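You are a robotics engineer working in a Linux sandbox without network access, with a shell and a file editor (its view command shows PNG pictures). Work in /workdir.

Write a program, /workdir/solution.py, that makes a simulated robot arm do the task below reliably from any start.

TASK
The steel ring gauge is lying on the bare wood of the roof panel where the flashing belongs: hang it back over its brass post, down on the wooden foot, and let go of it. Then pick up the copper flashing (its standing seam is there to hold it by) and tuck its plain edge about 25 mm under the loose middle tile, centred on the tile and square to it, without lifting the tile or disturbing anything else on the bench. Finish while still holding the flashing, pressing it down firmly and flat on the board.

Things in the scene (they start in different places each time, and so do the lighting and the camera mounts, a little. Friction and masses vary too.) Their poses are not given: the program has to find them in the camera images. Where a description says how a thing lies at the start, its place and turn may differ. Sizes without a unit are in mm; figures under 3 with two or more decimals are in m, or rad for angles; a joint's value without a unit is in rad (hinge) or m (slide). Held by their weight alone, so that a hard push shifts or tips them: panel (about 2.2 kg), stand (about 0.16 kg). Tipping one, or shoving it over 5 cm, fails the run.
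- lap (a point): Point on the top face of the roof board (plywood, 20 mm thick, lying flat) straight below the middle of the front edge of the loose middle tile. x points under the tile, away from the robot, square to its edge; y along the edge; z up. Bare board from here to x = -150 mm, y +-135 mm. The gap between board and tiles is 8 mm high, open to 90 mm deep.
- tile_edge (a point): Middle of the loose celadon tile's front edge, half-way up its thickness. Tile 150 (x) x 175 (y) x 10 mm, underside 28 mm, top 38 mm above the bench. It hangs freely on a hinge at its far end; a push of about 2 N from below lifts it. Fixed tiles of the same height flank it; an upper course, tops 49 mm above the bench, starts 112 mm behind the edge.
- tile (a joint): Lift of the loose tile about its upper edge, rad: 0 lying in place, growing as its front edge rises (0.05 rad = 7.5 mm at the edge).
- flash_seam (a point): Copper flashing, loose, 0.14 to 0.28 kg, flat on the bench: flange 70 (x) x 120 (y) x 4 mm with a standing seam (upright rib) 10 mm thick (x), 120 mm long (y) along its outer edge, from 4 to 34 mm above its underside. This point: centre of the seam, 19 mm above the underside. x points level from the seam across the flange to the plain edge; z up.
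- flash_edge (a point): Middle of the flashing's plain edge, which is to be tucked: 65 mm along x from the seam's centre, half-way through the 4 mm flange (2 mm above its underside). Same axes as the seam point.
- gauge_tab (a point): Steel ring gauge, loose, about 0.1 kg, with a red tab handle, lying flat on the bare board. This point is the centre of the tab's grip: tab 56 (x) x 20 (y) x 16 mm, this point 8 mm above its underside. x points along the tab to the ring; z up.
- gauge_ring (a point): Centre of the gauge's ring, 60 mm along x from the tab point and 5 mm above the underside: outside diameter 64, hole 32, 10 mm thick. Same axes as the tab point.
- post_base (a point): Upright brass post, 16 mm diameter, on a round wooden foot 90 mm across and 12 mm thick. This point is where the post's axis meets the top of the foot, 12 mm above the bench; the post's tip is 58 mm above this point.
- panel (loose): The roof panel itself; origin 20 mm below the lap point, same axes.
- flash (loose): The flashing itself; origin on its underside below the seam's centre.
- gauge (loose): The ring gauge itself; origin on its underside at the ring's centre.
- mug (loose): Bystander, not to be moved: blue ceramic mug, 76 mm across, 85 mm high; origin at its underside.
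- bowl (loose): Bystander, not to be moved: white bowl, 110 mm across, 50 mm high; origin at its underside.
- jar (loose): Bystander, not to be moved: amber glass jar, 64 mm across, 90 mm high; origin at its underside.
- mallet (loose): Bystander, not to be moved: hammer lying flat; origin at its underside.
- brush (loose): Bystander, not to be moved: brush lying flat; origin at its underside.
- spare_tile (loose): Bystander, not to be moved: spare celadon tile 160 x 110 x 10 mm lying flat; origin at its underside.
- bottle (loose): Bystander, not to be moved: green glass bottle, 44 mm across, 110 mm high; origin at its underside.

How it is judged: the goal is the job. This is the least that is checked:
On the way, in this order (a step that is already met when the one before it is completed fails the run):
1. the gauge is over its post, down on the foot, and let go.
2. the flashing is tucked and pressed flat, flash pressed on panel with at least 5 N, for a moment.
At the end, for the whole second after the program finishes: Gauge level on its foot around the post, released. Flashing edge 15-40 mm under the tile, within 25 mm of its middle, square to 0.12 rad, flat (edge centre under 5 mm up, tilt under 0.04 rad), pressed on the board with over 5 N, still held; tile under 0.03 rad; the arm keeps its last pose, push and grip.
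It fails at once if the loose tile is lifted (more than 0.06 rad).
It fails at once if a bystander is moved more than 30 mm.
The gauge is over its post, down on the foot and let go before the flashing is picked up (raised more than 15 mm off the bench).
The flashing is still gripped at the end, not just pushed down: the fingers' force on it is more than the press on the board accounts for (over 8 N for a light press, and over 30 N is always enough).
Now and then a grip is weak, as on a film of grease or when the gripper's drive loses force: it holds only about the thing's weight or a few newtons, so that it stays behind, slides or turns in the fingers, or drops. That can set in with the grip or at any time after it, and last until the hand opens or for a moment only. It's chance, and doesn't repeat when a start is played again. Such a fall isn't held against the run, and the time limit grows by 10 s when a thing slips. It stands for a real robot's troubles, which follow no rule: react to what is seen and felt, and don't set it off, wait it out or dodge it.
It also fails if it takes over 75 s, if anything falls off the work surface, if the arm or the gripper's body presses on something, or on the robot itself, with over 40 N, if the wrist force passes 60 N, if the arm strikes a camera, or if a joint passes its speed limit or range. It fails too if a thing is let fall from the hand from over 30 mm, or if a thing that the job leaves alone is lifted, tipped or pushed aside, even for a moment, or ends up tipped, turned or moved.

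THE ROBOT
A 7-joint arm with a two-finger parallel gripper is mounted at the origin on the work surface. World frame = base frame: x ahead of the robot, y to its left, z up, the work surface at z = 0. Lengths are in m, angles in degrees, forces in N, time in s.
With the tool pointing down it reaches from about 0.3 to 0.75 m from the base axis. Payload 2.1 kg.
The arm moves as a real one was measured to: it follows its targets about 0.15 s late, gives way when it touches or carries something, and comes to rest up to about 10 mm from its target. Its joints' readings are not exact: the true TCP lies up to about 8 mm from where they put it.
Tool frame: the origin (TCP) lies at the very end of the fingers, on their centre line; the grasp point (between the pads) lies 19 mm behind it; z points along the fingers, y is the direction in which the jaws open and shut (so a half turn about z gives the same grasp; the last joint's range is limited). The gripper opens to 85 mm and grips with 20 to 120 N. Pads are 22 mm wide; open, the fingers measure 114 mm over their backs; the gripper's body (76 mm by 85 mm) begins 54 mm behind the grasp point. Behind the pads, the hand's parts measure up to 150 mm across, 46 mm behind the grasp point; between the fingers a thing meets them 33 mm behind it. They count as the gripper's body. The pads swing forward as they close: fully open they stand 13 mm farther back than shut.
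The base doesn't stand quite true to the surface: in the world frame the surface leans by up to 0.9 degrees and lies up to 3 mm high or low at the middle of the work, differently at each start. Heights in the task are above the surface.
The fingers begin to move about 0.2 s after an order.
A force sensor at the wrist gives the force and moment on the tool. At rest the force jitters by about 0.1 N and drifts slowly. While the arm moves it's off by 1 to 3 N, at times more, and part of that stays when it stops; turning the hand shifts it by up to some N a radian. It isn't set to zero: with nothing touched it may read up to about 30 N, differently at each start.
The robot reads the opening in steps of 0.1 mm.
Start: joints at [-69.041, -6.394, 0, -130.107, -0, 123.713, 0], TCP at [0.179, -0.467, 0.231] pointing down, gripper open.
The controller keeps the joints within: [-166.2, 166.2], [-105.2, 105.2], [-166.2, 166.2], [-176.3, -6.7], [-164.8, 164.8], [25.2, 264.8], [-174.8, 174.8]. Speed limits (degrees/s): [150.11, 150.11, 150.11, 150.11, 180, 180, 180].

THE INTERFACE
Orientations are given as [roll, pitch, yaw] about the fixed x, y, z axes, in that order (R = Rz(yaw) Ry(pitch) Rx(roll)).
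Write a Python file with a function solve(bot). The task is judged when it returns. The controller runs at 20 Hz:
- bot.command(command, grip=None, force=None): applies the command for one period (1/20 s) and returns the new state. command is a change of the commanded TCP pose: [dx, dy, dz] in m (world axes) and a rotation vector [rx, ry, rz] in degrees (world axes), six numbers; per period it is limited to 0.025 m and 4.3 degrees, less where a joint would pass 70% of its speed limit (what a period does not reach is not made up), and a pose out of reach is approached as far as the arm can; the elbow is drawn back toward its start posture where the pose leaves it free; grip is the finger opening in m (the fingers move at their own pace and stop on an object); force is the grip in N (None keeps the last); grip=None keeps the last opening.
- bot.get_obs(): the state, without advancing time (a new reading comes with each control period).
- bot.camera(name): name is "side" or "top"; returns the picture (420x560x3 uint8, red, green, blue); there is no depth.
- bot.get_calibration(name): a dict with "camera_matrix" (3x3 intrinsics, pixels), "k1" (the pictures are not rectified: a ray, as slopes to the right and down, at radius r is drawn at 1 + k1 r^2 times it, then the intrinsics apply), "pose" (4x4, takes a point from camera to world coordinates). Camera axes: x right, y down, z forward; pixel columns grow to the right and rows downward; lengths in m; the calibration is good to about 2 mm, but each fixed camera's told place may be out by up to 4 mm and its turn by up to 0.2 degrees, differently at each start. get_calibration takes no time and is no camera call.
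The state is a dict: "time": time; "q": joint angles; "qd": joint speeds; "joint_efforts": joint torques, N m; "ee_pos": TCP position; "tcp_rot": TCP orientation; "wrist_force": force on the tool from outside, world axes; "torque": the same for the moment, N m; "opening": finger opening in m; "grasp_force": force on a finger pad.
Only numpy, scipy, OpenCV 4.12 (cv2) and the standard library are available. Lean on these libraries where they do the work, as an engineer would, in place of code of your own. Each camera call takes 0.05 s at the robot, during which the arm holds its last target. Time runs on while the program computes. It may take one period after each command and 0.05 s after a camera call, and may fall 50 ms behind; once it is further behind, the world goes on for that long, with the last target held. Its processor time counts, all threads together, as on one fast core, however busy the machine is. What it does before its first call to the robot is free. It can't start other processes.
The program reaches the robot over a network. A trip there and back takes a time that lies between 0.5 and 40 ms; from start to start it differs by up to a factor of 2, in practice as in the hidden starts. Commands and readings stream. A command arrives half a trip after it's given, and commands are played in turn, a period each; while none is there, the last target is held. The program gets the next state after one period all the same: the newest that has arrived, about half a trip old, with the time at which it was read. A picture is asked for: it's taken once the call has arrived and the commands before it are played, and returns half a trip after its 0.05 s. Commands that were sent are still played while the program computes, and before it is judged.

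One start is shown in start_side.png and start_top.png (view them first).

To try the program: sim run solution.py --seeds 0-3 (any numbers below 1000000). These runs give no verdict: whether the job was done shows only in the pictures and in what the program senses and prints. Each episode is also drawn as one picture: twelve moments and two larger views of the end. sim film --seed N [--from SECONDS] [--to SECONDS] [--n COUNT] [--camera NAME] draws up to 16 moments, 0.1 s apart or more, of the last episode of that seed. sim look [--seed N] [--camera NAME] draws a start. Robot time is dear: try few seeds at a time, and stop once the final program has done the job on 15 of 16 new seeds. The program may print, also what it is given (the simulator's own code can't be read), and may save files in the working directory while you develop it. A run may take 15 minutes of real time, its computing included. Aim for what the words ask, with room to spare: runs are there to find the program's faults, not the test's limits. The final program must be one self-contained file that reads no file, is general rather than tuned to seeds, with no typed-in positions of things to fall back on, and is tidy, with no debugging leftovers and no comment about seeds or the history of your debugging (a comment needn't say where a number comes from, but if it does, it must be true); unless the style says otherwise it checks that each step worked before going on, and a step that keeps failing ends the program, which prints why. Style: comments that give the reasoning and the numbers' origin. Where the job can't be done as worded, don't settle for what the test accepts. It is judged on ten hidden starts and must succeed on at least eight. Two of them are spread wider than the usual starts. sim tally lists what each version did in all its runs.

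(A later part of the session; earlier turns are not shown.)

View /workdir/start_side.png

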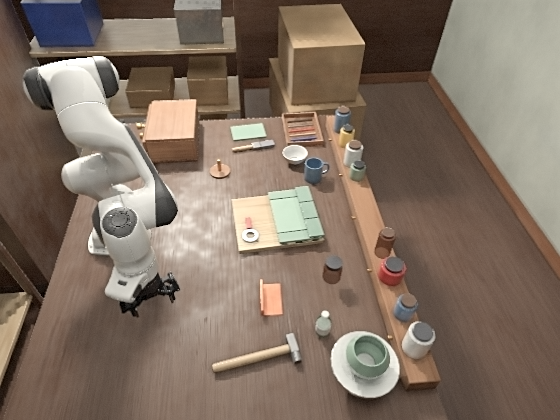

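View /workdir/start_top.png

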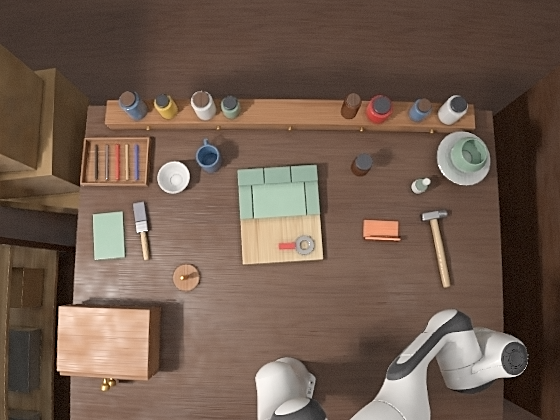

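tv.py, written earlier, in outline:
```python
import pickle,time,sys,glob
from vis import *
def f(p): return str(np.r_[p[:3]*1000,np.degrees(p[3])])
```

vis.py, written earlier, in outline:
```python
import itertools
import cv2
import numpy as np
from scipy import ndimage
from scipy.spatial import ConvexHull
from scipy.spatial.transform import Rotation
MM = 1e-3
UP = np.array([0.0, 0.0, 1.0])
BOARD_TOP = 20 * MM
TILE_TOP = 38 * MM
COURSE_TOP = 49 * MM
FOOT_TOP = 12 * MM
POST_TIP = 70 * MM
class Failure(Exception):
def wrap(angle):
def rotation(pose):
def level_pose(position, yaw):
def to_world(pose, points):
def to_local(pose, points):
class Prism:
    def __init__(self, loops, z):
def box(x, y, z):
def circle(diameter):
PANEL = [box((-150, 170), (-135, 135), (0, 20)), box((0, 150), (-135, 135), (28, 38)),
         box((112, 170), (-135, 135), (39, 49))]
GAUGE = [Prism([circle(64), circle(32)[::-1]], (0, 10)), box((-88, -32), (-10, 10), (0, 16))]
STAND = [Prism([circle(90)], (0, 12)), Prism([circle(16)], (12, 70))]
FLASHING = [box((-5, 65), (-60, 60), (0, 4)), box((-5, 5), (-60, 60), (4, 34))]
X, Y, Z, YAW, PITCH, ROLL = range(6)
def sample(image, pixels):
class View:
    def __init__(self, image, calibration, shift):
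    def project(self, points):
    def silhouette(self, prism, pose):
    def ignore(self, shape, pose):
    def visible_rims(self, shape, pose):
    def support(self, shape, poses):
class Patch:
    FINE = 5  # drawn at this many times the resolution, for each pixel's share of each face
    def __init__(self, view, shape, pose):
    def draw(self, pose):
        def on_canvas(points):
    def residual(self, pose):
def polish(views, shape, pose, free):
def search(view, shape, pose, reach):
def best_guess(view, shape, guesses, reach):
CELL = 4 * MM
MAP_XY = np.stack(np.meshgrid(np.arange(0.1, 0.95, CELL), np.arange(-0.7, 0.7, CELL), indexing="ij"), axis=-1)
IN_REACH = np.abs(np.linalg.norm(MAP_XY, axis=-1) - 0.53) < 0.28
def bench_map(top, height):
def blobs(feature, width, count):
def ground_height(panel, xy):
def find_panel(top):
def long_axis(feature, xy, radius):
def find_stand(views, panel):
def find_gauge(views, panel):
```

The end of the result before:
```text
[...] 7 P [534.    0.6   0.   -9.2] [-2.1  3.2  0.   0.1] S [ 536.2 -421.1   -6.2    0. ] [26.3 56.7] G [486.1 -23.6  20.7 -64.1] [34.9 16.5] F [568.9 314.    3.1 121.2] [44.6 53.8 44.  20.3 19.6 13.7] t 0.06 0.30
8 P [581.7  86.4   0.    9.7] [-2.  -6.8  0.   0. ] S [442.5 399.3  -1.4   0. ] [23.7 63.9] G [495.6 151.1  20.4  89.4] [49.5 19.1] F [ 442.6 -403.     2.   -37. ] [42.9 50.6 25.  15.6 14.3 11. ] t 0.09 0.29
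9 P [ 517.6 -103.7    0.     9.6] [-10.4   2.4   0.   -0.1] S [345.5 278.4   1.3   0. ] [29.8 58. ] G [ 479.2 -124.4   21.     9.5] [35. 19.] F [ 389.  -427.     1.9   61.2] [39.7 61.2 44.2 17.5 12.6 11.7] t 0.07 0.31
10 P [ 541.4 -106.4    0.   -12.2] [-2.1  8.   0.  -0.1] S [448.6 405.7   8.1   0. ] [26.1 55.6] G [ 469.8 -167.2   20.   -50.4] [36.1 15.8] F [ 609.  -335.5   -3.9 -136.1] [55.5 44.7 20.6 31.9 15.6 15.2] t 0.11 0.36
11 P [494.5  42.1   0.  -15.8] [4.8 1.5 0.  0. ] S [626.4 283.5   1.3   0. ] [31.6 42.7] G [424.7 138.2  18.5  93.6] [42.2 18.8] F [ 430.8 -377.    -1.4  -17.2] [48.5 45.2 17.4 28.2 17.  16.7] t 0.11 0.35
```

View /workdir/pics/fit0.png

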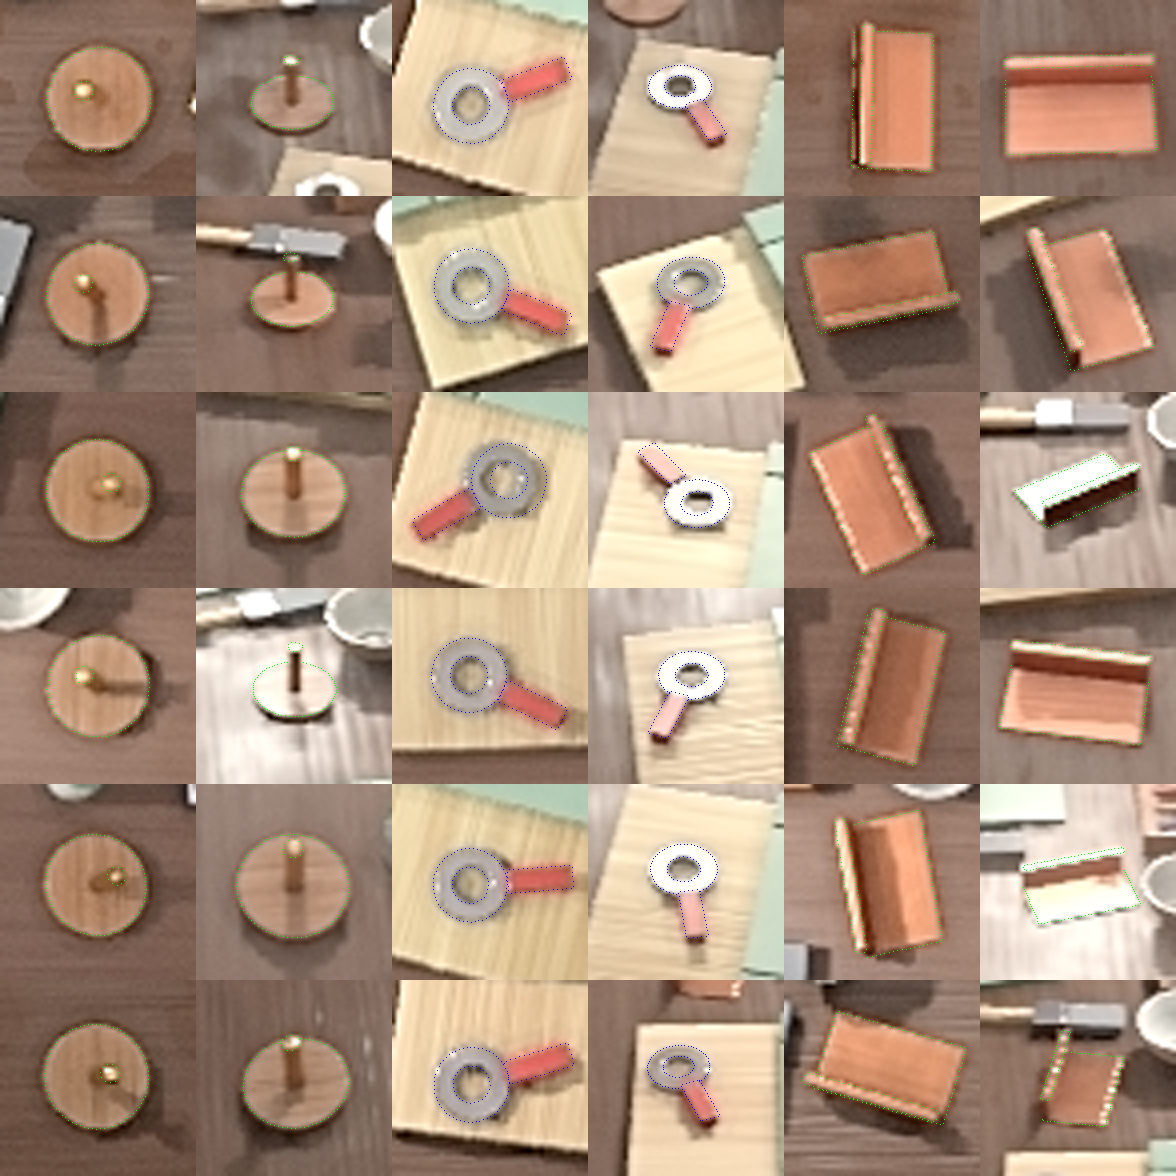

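```bash
cd /workdir; cat > t2.py <<'E'
from tv import *
import vis
from scipy.optimize import minimize
D=[pickle.load(open(f'data/s{i}.pkl','rb')) for i in range(12)]
def shape(d): return [box((d[0],d[1]),(-d[2],d[2]),(0,20)),box((0,150),(-d[3],d[3]),(28,38)),box((112,d[4]),(-d[5],d[5]),(39,49))]
d0=np.array([-150,170,135,135,170,135.])
Vs=[];Ps=[]
for d in D[:8]:
    V=[View(*d[n],np.zeros(3)) for n in('top','side')]
    p=find_panel(V[0]); Vs+=V; Ps+=[p,polish([V[1]],PANEL,search(V[1],PANEL,p,21*MM)[0],[0,1,3])[0]]
for k in range(6):
    r=[]
    for e in(-4,-2,0,2,4,6):
        d=d0.copy();d[k]+=e;sh=shape(d)
        r.append(np.mean([polish([v],sh,p,[0,1,3])[1] for v,p in zip(Vs,Ps)])*1000)
    print(k,np.array(r))
def unsharp(im,a,s):
    im=im.astype(np.float32);x=im.copy()
    for _ in range(4): x=(im+a*cv2.GaussianBlur(x,(0,0),s))/(1+a)
    return x
for a,s in((0,1),(.5,1),(1,1),(.5,1.5),(1,.7),(2,.7)):
    zs=[];ms=[];fm=[]
    for d in D:
        V=[View(unsharp(d[n][0],a,s),d[n][1],np.zeros(3)) for n in('top','side')]
        p=find_panel(V[0]); p2,s2=polish([V[1]],PANEL,search(V[1],PANEL,p,21*MM)[0],[0,1,3])
        m=(p+p2)/2; V[0].eye=V[0].eye+(m-p)[:3]; V[1].eye=V[1].eye+(m-p2)[:3]
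        g=find_gauge(V,m); g[2]=.02
        g0,g1=[polish([v],GAUGE,g,[0,1,3])[0] for v in V]
        zs.append(np.r_[(g1-g0)[:2]*1000,np.degrees(g1-g0)[3]]);ms.append([DBG[-1][1],s2*100])
        find_flashing(V,m); fm.append(abs(np.log(DBG[-1][2]/DBG[-1][3]))*100)
    print(a,s,np.mean(zs,0),np.std(zs,0),np.mean(ms,0),np.array(zs)[:,1],np.sort(fm)[:3])
E
OPENBLAS_NUM_THREADS=1 python3 t2.py
```

```text
0 [369.4 332.5 298.9 286.9 301.8 328.7]
1 [299.9 301.6 298.9 303.  311.2 321.6]
2 [354.6 324.6 298.9 331.1 385.8 436.8]
3 [330.4 309.1 298.9 327.2 361.4 392.1]
4 [300.3 288.  298.9 333.2 359.4 385.4]
5 [312.7 300.7 298.9 314.3 326.3 341.5]
0 1 [-0.2  0.9 -0.4] [1.3 2.5 1.6] [20.7 27.7] [ 1.8  1.5  7.5 -3.4 -1.4  1.9  2.3  0.7  0.4  0.7  0.6 -1.5] [ 2.3 18.  26.1]
0.5 1 [-0.4  0.7 -0.4] [1.4 2.4 1.7] [15.7 24.2] [ 2.   0.3  6.9 -3.6 -1.2  2.2  1.7  1.1  0.7  0.3  0.4 -1.9] [ 8.2  8.6 27.6]
1 1 [-0.5  0.9 -0.3] [1.4 2.6 1.8] [13.5 22.4] [ 1.3  0.7  7.9 -3.5 -1.3  2.1  2.   0.8  0.5  0.9  0.9 -1.6] [14.8 17.9 30.3]
0.5 1.5 [-0.4  0.8 -0.1] [1.  2.2 1.6] [14.3 22.5] [ 1.9  1.1  5.2 -3.6 -1.6  2.3  2.4  1.1  0.6  0.5  1.1 -1.6] [16.1 17.5 32.4]
1 0.7 [-0.7  0.3 -0.9] [0.9 1.8 1. ] [15.8 23.9] [ 1.7  0.5  1.  -4.1 -1.1  2.2  2.5  1.1  0.6  0.3  0.7 -1.8] [12.2 15.2 33.3]
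2 0.7 [-0.4  0.8 -0.3] [1.1 2.3 1.4] [13.6 22.9] [ 2.   0.6  6.6 -3.4 -1.   1.6  2.4  0.8  1.3  0.6  0.2 -1.6] [12.4 21.3 30. ]
```

```bash
cd /workdir; python3 - <<'E'
s=open('t2.py').read()
s=s[:s.index('for k in range(6)')]+'''
for fr in(-150,-148,-146):
    print(fr,np.array([np.mean([polish([v],shape([fr,e,135,135,e,135]),p,[0,1,3])[1] for v,p in zip(Vs,Ps)])*1000 for e in(164,166,168,170,172)]))
'''
open('t3.py','w').write(s)
E
OPENBLAS_NUM_THREADS=1 python3 t3.py
cat > rec.py <<'E'

# ---- development recorder
import pickle as _pk, time as _tm, traceback as _tb
class _Rec:
    def __init__(s,b): s.b=b; s.log=[]; s.pics=[]
    def command(s,c,grip=None,force=None):
        o=s.b.command(c,grip=grip,force=force); s.log.append((np.array(c,float),grip,o)); return o
    def get_obs(s): return s.b.get_obs()
    def get_calibration(s,n): return s.b.get_calibration(n)
    def camera(s,n):
        im=s.b.camera(n); s.pics.append((n,im,s.b.get_calibration(n),s.b.get_obs())); return im
_solve=solve
def solve(bot):
    r=_Rec(bot)
    try: _solve(r)
    except Exception: print(_tb.format_exc())
    tag='%08d'%(abs(bot.get_calibration('top')['pose'][0][3])*1e8)
    print('TAG',tag)
    _pk.dump((r.log,r.pics),open('/workdir/data/run_%s.pkl'%tag,'wb'))
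E
cat > e1body.py <<'E'
np.set_printoptions(precision=1,suppress=True,linewidth=200)
def solve(bot):
    V=[View(bot.camera(n),bot.get_calibration(n),np.zeros(3)) for n in('top','side')]
    p=find_panel(V[0]); p2,s2=polish([V[1]],PANEL,search(V[1],PANEL,p,21*MM)[0],[0,1,3])
    m=(p+p2)/2; V[0].eye=V[0].eye+(m-p)[:3]; V[1].eye=V[1].eye+(m-p2)[:3]
    st=find_stand(V,m); g=find_gauge(V,m); fl=find_flashing(V,m)
    def wait(n,**k):
        for _ in range(n): o=bot.command(np.zeros(6),**k)
        return o
    def move(pos,yaw,T):
        o=bot.get_obs(); R=Rotation.from_euler('xyz',[np.pi,0,yaw])*Rotation.from_euler('xyz',o['tcp_rot'],degrees=True).inv()
        d=np.r_[pos-o['ee_pos'],R.as_rotvec(degrees=True)]
        u=np.linspace(0,1,int(T*20)+1); 
        for k in np.diff(u*u*(3-2*u)): bot.command(d*k)
    def down(F):
        f0=wait(4)['wrist_force'][2]
        for _ in range(130):
            if bot.command([0,0,-.001,0,0,0])['wrist_force'][2]-f0>F: break
        wait(10)
    def look(): bot.camera('top');bot.camera('side')
    tab=to_world(g,[-.06,0,0]); y=g[3] if abs(g[3])<np.pi/2 else wrap(g[3]+np.pi); flip=y-g[3]
    wait(1,grip=.055)
    move(tab+.15*UP,y,2.5); move(tab+.04*UP,y,1); wait(12); move(tab+.04*UP,y,.3); wait(10);move(tab+.04*UP,y,.3); wait(10); look()
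    down(3)
    for _ in range(10): bot.command([0,0,.001,0,0,0]); wait(2)
    wait(20,grip=0,force=60); look()
    move(tab+.08*UP,y,1); wait(10); look()
    y=flip+np.radians(-50); P=to_world(level_pose(st[:3],y-flip),[-.06,0,.095])
    move(P,y,2); wait(8); move(P,y,.3); wait(8); look()
E
cat vis.py e1body.py rec.py > e1.py; sim run e1.py --seeds 2; ls data pics
```

```text
-150 [328.4 300.7 290.  298.9 331.3]
-148 [340.5 317.7 294.3 286.9 304.3]
-146 [353.9 342.6 318.1 301.8 298. ]
seed 2: ran (18.76 s, 0.4 s of it while the program computed)
  peaks (forces smoothed over 0.04 s; joint_speed as a share of its limit): {'wrist_N': 13.37, 'joint_speed': 0.24}
  printed:
    TAG 33509828
seed 2 drawn, picture: /workdir/pics/film_13_2.png
1 run
data:
run_33509828.pkl
s0.pkl
s1.pkl
s10.pkl
s11.pkl
s2.pkl
s3.pkl
s4.pkl
s5.pkl
s6.pkl
s7.pkl
s8.pkl
s9.pkl

pics:
c.png
film_13_2.png
fit0.png
fit1.png
look_1.png
m_side.png
m_top.png
panel.png
z_side.png
z_top.png
```

```bash
cd /workdir; cat > lg.py <<'E'
import pickle,sys,cv2,numpy as np
np.set_printoptions(precision=1,suppress=True,linewidth=200,floatmode='fixed')
log,pics=pickle.load(open(f'data/run_{sys.argv[1]}.pkl','rb'))
a,b,k=float(sys.argv[2]),float(sys.argv[3]),int(sys.argv[4])
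c=log[0][2]['ee_pos'].copy(); f0=log[0][2]['wrist_force'];t0=log[0][2]['torque']
for i,(u,g,o) in enumerate(log):
    c+=u[:3]
    r=o['tcp_rot'].copy(); r[0]=r[0]%360-180
    if a<=o['time']<=b and i%k==0: print('%.2f'%o['time'],o['ee_pos']*1e3,(c-o['ee_pos'])*1e3,r,o['wrist_force']-f0,np.round((o['torque']-t0)*1e3).astype(int),'%.1f %.0f'%(o['opening']*1e3,o['grasp_force']))
E
python3 lg.py 33509828 3 19 3; python3 - <<'E'
import pickle,cv2,numpy as np
log,pics=pickle.load(open('/workdir/data/run_33509828.pkl','rb'))
ims=[cv2.resize(p[1][150:310,210:400,::-1],None,fx=2.4,fy=2.4,interpolation=cv2.INTER_CUBIC) for p in pics[2:]]
cv2.imwrite('/workdir/pics/a.png',np.vstack([np.hstack(ims[0::2]),np.hstack(ims[1::2])]))
E
```

View /workdir/pics/a.png

```text
3.12 [484.5  94.2 179.0] [10.2  2.7 -2.7] [ -0.2   0.5 -59.1] [ 0.4  0.7 -0.1] [109 -50  -2] 55.1 0
3.27 [488.3  97.5 176.6] [  7.6  -0.0 -11.2] [ -0.3   0.7 -59.1] [0.3 0.2 0.1] [ 71 -45   4] 55.1 0
3.42 [488.6  95.6 170.4] [  9.6   3.0 -25.1] [ -0.7   0.7 -59.3] [-0.2 -0.3  1.1] [ 17 -20  -2] 55.1 0
3.58 [489.9  96.5 153.2] [ 11.0   3.5 -32.5] [ -0.9   0.7 -59.4] [0.5 0.3 1.1] [ 40 -22  -1] 55.1 0
3.73 [491.5  98.1 127.1] [ 12.2   3.4 -31.1] [ -1.0   0.8 -59.5] [-0.5 -0.5  0.5] [ 49 -22   0] 55.1 0
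3.88 [494.3  99.5 100.6] [ 11.6   3.1 -24.6] [ -1.0   0.8 -59.6] [-0.1  0.6  0.7] [ 34 -50  -1] 55.1 0
4.03 [496.1 100.8  78.1] [ 11.0   2.4 -13.0] [ -1.0   0.9 -59.8] [ 0.7 -0.1 -0.9] [ 48 -41   9] 55.1 0
4.17 [497.5 102.0  64.9] [ 9.7  1.3 -0.6] [ -0.9   0.8 -59.9] [-0.9  0.2 -0.7] [ 49 -29   8] 55.1 0
4.33 [499.9 102.2  63.2] [7.3 1.1 1.1] [ -0.8   0.6 -59.8] [ 0.5 -0.0 -0.2] [ 50 -38  11] 55.1 0
4.47 [501.7 102.1  63.8] [5.4 1.2 0.5] [ -0.7   0.3 -59.8] [0.0 0.3 0.3] [ 53 -30   4] 55.1 0
4.62 [501.8 101.4  63.3] [5.4 1.8 1.0] [ -0.9   0.1 -59.7] [ 0.0 -0.0  0.2] [ 47 -26  -6] 55.1 0
4.78 [502.0 100.7  62.8] [3.3 1.4 2.5] [ -1.0  -0.1 -59.7] [ 0.4  0.1 -0.0] [ 58 -24   7] 55.1 0
4.92 [502.4  99.8  62.4] [-2.0 -0.5  5.5] [ -1.0  -0.3 -59.7] [-0.1  0.1  0.0] [ 76 -17  -2] 55.1 0
5.08 [501.8  97.7  62.0] [-1.9  1.2  6.2] [ -0.8  -0.3 -60.2] [ 0.2  0.0 -0.4] [54 -9 -2] 55.1 0
5.22 [500.1  96.5  62.9] [-0.2  2.4  5.4] [ -0.6  -0.4 -60.5] [-0.0 -0.1 -0.2] [37 -3  2] 55.1 0
5.38 [499.7  96.9  63.9] [0.2 2.0 4.3] [ -0.5  -0.4 -60.6] [-0.0  0.3  0.0] [56 -7 -2] 55.1 0
5.53 [499.7  97.0  63.9] [-0.1  1.9  4.6] [ -0.5  -0.4 -60.6] [-0.2  0.1 -0.0] [59  1  2] 55.1 0
5.67 [499.5  96.9  63.6] [-3.4  1.8  6.9] [ -0.5  -0.4 -60.6] [ 0.3  0.1 -0.1] [ 73 -37  13] 55.1 0
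5.83 [497.5  97.0  64.4] [-2.7  1.7  7.0] [ -0.3  -0.1 -60.2] [ 0.2  0.1 -0.1] [ 53 -18   4] 55.1 0
5.97 [495.2  96.4  66.4] [-0.4  2.2  5.0] [ -0.1   0.0 -59.9] [-0.1  0.1 -0.0] [45 -5  6] 55.1 0
6.12 [494.5  96.4  67.3] [0.3 2.3 4.0] [ -0.0   0.0 -59.8] [0.1 0.1 0.0] [53 -4  7] 55.1 0
6.28 [494.4  96.5  67.1] [0.5 2.1 4.2] [ -0.0   0.0 -59.7] [ 0.2 -0.0 -0.1] [42 -4 -2] 55.1 0
6.56 [494.4  96.5  67.0] [0.4 2.2 4.4] [ -0.0  -0.0 -59.7] [ 0.2  0.0 -0.1] [46 -7  3] 55.1 0
6.71 [494.4  96.4  66.8] [0.4 2.3 2.5] [ -0.0  -0.0 -59.7] [ 0.3 -0.0 -0.2] [ 49 -15   6] 55.1 0
6.86 [494.1  96.2  66.3] [0.7 2.5 0.0] [ -0.0  -0.0 -59.7] [0.4 0.1 0.2] [52 -7  8] 55.1 0
7.01 [492.9  95.9  64.9] [ 1.9  2.8 -1.5] [ -0.0  -0.1 -59.7] [0.3 0.0 0.1] [46  1  4] 55.1 0
7.16 [491.8  95.5  63.5] [ 3.0  3.2 -3.1] [  0.0  -0.2 -59.7] [0.2 0.0 0.3] [ 60   2 -11] 55.1 0
7.31 [490.9  95.2  62.2] [ 3.9  3.5 -4.9] [  0.1  -0.2 -59.7] [0.0 0.0 0.3] [44 11 -2] 55.1 0
7.46 [490.3  95.0  60.2] [ 4.5  3.6 -5.9] [  0.1  -0.2 -59.7] [ 0.2 -0.0  0.2] [48  2 -5] 55.1 0
7.61 [490.1  95.1  57.1] [ 4.7  3.6 -5.7] [  0.1  -0.2 -59.7] [ 0.3 -0.1  0.6] [46  1  9] 55.1 0
7.76 [490.1  95.1  53.7] [ 4.7  3.5 -5.4] [  0.1  -0.2 -59.7] [-0.3  0.0 -0.2] [54 -2 -2] 55.1 0
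7.91 [490.1  95.1  50.7] [ 4.7  3.5 -5.4] [  0.1  -0.2 -59.7] [-0.2 -0.2  0.2] [37 -4  5] 55.1 0
8.06 [490.1  95.2  47.8] [ 4.7  3.4 -5.5] [  0.1  -0.2 -59.7] [0.0 0.1 0.5] [49 11  3] 55.1 0
8.21 [490.1  95.3  44.9] [ 4.7  3.3 -5.5] [  0.2  -0.2 -59.7] [-0.1 -0.0  0.1] [41  5 -4] 55.1 0
8.36 [490.0  95.3  41.9] [ 4.8  3.3 -5.5] [  0.2  -0.1 -59.7] [-0.1  0.0  0.1] [50 -1  2] 55.1 0
8.51 [489.9  95.4  38.9] [ 4.9  3.3 -5.5] [  0.2  -0.1 -59.7] [ 0.1 -0.2  0.1] [53  0  6] 55.1 0
8.66 [489.8  95.4  35.9] [ 5.0  3.2 -5.6] [  0.2  -0.1 -59.7] [ 0.3  0.0 -0.0] [52 -2  2] 55.1 0
8.81 [489.7  95.5  32.9] [ 5.1  3.2 -5.6] [  0.2  -0.1 -59.7] [ 0.2 -0.3  0.2] [44 -6 16] 55.1 0
8.96 [489.5  95.5  29.9] [ 5.3  3.2 -5.6] [  0.2  -0.1 -59.7] [-0.1 -0.0  0.0] [49  9  0] 55.1 0
9.11 [489.4  95.5  27.0] [ 5.4  3.1 -5.6] [  0.2  -0.1 -59.7] [-0.0 -0.0  0.2] [40 19  2] 55.1 0
9.26 [489.2  95.5  24.0] [ 5.6  3.1 -5.7] [  0.2  -0.1 -59.7] [ 0.2  0.1 -0.1] [55  3 -1] 55.1 0
9.41 [489.0  95.6  21.0] [ 5.8  3.1 -5.7] [  0.2  -0.0 -59.7] [0.1 0.3 0.3] [45 -3 -1] 55.1 0
9.56 [489.2  95.6  20.1] [ 5.6  3.1 -5.8] [  0.3  -0.0 -59.6] [-5.5 -1.3 10.1] [ -85 1309   73] 55.1 5
9.71 [489.1  95.5  20.1] [ 5.7  3.1 -5.7] [  0.3  -0.0 -59.6] [-5.5 -1.3 10.9] [-102 1280   68] 55.1 5
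9.86 [489.1  95.5  20.1] [ 5.7  3.1 -5.7] [  0.3  -0.0 -59.6] [-5.6 -1.3 11.5] [-121 1293   58] 55.1 6
10.01 [489.1  95.6  20.1] [ 5.7  3.1 -4.8] [  0.3  -0.0 -59.6] [-5.7 -1.3 12.2] [ -99 1292   72] 55.1 6
10.16 [489.1  95.5  20.1] [ 5.7  3.1 -3.8] [  0.3  -0.0 -59.6] [-5.6 -1.3 11.5] [-111 1268   64] 55.1 6
10.31 [489.1  95.6  20.1] [ 5.7  3.1 -2.8] [  0.3  -0.0 -59.6] [-5.4 -1.3 10.5] [-119 1247   63] 55.1 5
10.46 [489.1  95.6  20.1] [ 5.7  3.1 -1.8] [  0.3  -0.0 -59.6] [-5.3 -1.3  9.6] [-133 1226   74] 55.1 5
10.61 [489.2  95.6  20.1] [ 5.7  3.1 -0.8] [  0.3  -0.0 -59.6] [-5.1 -1.3  8.7] [-129 1215   58] 55.1 4
10.76 [489.2  95.6  20.2] [5.6 3.0 0.2] [  0.3  -0.0 -59.6] [-5.0 -1.1  7.8] [-142 1196   54] 55.1 4
10.91 [489.2  95.6  20.2] [5.6 3.1 1.1] [  0.3  -0.0 -59.6] [-4.8 -1.3  6.9] [-155 1174   47] 55.1 3
11.06 [489.2  95.6  20.2] [5.6 3.1 2.1] [  0.3  -0.0 -59.6] [-4.7 -1.2  6.0] [-149 1163   61] 55.1 3
11.21 [489.2  95.6  20.3] [5.6 3.1 3.1] [  0.3  -0.0 -59.6] [-4.5 -1.2  5.1] [-164 1129   56] 55.1 2
11.36 [489.7  95.7  20.5] [5.1 3.0 3.8] [  0.3  -0.0 -59.6] [-0.2 -0.4 -0.1] [42  8  7] 55.1 0
11.51 [491.2  96.1  21.4] [3.7 2.5 2.9] [  0.5  -0.1 -59.7] [ 0.0 -0.0  0.1] [47 -5  3] 55.1 0
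11.66 [491.4  96.2  21.6] [3.4 2.5 2.8] [  0.5  -0.1 -59.7] [-0.1 -0.0  0.0] [44 17  2] 55.1 0
11.81 [493.8  97.2  22.9] [1.0 1.4 1.5] [  0.8  -0.2 -59.7] [1.8 0.9 2.6] [ 382 -503    2] 36.8 1
11.96 [495.6  97.3  24.5] [-0.8  1.3 -0.2] [  1.0  -0.2 -59.7] [0.6 0.2 0.3] [69 31 -2] 18.6 59
12.11 [495.5  97.2  24.4] [-0.7  1.4 -0.1] [  1.0  -0.2 -59.7] [0.0 0.2 2.4] [101  72   7] 18.6 60
12.26 [495.5  97.2  24.4] [-0.7  1.4 -0.1] [  1.0  -0.2 -59.7] [-0.0  0.0  2.5] [105  83  14] 18.6 60
12.41 [495.4  97.2  24.4] [-0.6  1.5 -0.0] [  1.0  -0.2 -59.7] [-0.1  0.1  2.7] [ 98 108   4] 18.6 60
12.69 [495.4  97.2  24.4] [-0.7  1.5  2.3] [  1.0  -0.2 -59.7] [-0.2  0.0  3.3] [ 95 133   7] 18.6 61
12.84 [495.5  97.2  24.5] [-0.8  1.4 12.8] [  1.0  -0.2 -59.7] [ 0.6  0.3 -0.3] [145 -69   5] 18.6 60
12.99 [497.4  97.3  27.6] [-2.9  1.2 25.9] [  1.4  -0.4 -59.7] [ 0.1 -0.2 -1.7] [66 49 -1] 18.6 59
13.14 [500.5  97.3  41.4] [-6.2  1.1 30.5] [  1.7  -0.6 -59.7] [ 0.6  0.1 -1.2] [69 43  6] 18.6 59
13.29 [501.5  97.2  62.6] [-7.3  1.2 26.6] [  1.6  -0.7 -59.7] [ 0.5  0.8 -0.9] [77 45  0] 18.6 59
13.44 [500.5  96.7  82.7] [-6.5  1.5 19.3] [  1.4  -0.8 -59.8] [ 0.1  0.3 -1.0] [77 49  4] 18.6 59
13.59 [498.9  96.2  96.7] [-5.0  2.0 10.3] [  1.2  -0.8 -59.8] [-0.5 -0.4 -1.0] [87 39 22] 18.6 59
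13.74 [497.6  95.9 102.8] [-3.7  2.3  4.2] [  1.0  -0.8 -59.8] [-0.0 -0.3 -0.9] [85 49 12] 18.6 59
13.89 [496.8  95.7 102.8] [-2.9  2.5  4.3] [  0.8  -0.7 -59.8] [ 0.1  0.0 -1.2] [80 55  1] 18.6 59
14.04 [496.7  95.7 102.7] [-2.8  2.6  4.3] [  0.8  -0.7 -59.8] [ 0.2  0.0 -1.1] [79 41 -9] 18.6 59
14.32 [496.7  95.7 102.7] [-2.9  0.4  4.2] [  0.8  -0.7 -59.8] [ 0.2  0.1 -1.0] [91 36 14] 18.6 59
14.47 [496.8  94.3 102.7] [-4.0 -8.6  3.9] [  0.8  -0.7 -59.7] [-0.2  0.5 -1.1] [141  36   6] 18.6 59
14.62 [497.4  85.8 102.2] [ -6.0 -17.9   3.7] [  0.6  -0.7 -59.5] [-0.1  1.1 -0.5] [133  34  13] 18.6 59
14.77 [496.9  68.3  99.9] [ -7.6 -24.1   5.1] [  0.2  -0.6 -59.1] [-0.2  1.1 -0.6] [136  19 -13] 18.6 59
14.92 [495.2  43.2  97.7] [ -8.3 -27.2   6.3] [ -0.2  -0.5 -58.5] [-0.9  0.6 -1.0] [107   4   0] 18.6 59
15.07 [492.5  13.9  96.9] [ -8.2 -28.9   5.8] [ -0.4  -0.4 -57.7] [-0.2 -0.3 -0.4] [103  -3   6] 18.6 59
15.22 [488.9 -17.9  96.5] [ -7.5 -29.7   5.0] [ -0.6  -0.3 -56.8] [ 0.6  1.2 -1.9] [97  4  6] 18.6 59
15.37 [485.2 -50.8  95.9] [ -6.5 -29.3   4.4] [ -0.7  -0.2 -55.7] [-0.4  1.1 -0.4] [87 15 -2] 18.6 59
15.52 [480.6 -83.6  96.0] [ -4.6 -27.7   3.1] [ -0.7  -0.1 -54.7] [ 0.0 -0.4 -0.9] [74  3  4] 18.6 59
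15.67 [ 474.6 -113.9   96.3] [ -1.0 -25.4   1.8] [ -0.7  -0.1 -53.6] [ 0.6  0.5 -1.1] [74 34  0] 18.6 59
15.82 [ 470.1 -141.0   98.0] [  1.4 -22.1  -0.9] [ -0.5  -0.2 -52.6] [-0.1  0.1 -0.1] [54 37 -9] 18.6 59
15.97 [ 468.0 -164.3   98.8] [  2.1 -16.6  -2.3] [ -0.4  -0.4 -51.7] [ 0.6 -0.7 -0.8] [53 49  9] 18.6 59
16.12 [ 467.0 -182.0   97.3] [ 2.2 -9.3 -1.2] [ -0.4  -0.5 -50.9] [-0.5  0.1 -1.2] [ 59  42 -12] 18.6 59
16.27 [ 466.7 -193.0   95.8] [ 2.2 -0.4  0.2] [ -0.5  -0.4 -50.4] [ 0.2 -0.4 -1.0] [57 40  0] 18.6 59
16.42 [ 466.9 -196.3   95.3] [2.1 2.9 0.8] [ -0.6  -0.4 -50.1] [ 0.1 -0.2 -1.0] [62 39 -1] 18.6 59
16.57 [ 467.5 -194.9   95.3] [1.4 1.5 0.7] [ -0.6  -0.3 -50.0] [ 0.2 -0.0 -0.9] [114  29  -3] 18.6 59
16.72 [ 467.7 -194.3   95.2] [ 2.4  0.5 -0.0] [ -0.6  -0.3 -49.9] [ 0.0  0.2 -0.9] [112  44  -9] 18.6 59
16.87 [ 467.8 -194.9   95.1] [ 5.0  0.1 -2.3] [ -0.5  -0.2 -50.0] [-0.2 -0.1 -0.7] [112  49  -4] 18.6 59
17.02 [ 469.1 -196.0   93.8] [ 4.0  1.1 -1.3] [ -0.3  -0.1 -50.0] [ 0.4  0.1 -0.9] [94 37 -2] 18.6 59
17.17 [ 470.2 -196.6   92.1] [2.9 1.7 0.4] [ -0.2   0.1 -50.0] [-0.3  0.0 -1.0] [ 78  30 -10] 18.6 59
17.32 [ 470.8 -196.3   91.8] [2.3 1.4 0.7] [ -0.2   0.1 -50.0] [-0.0  0.3 -0.9] [103  42 -11] 18.6 59
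```

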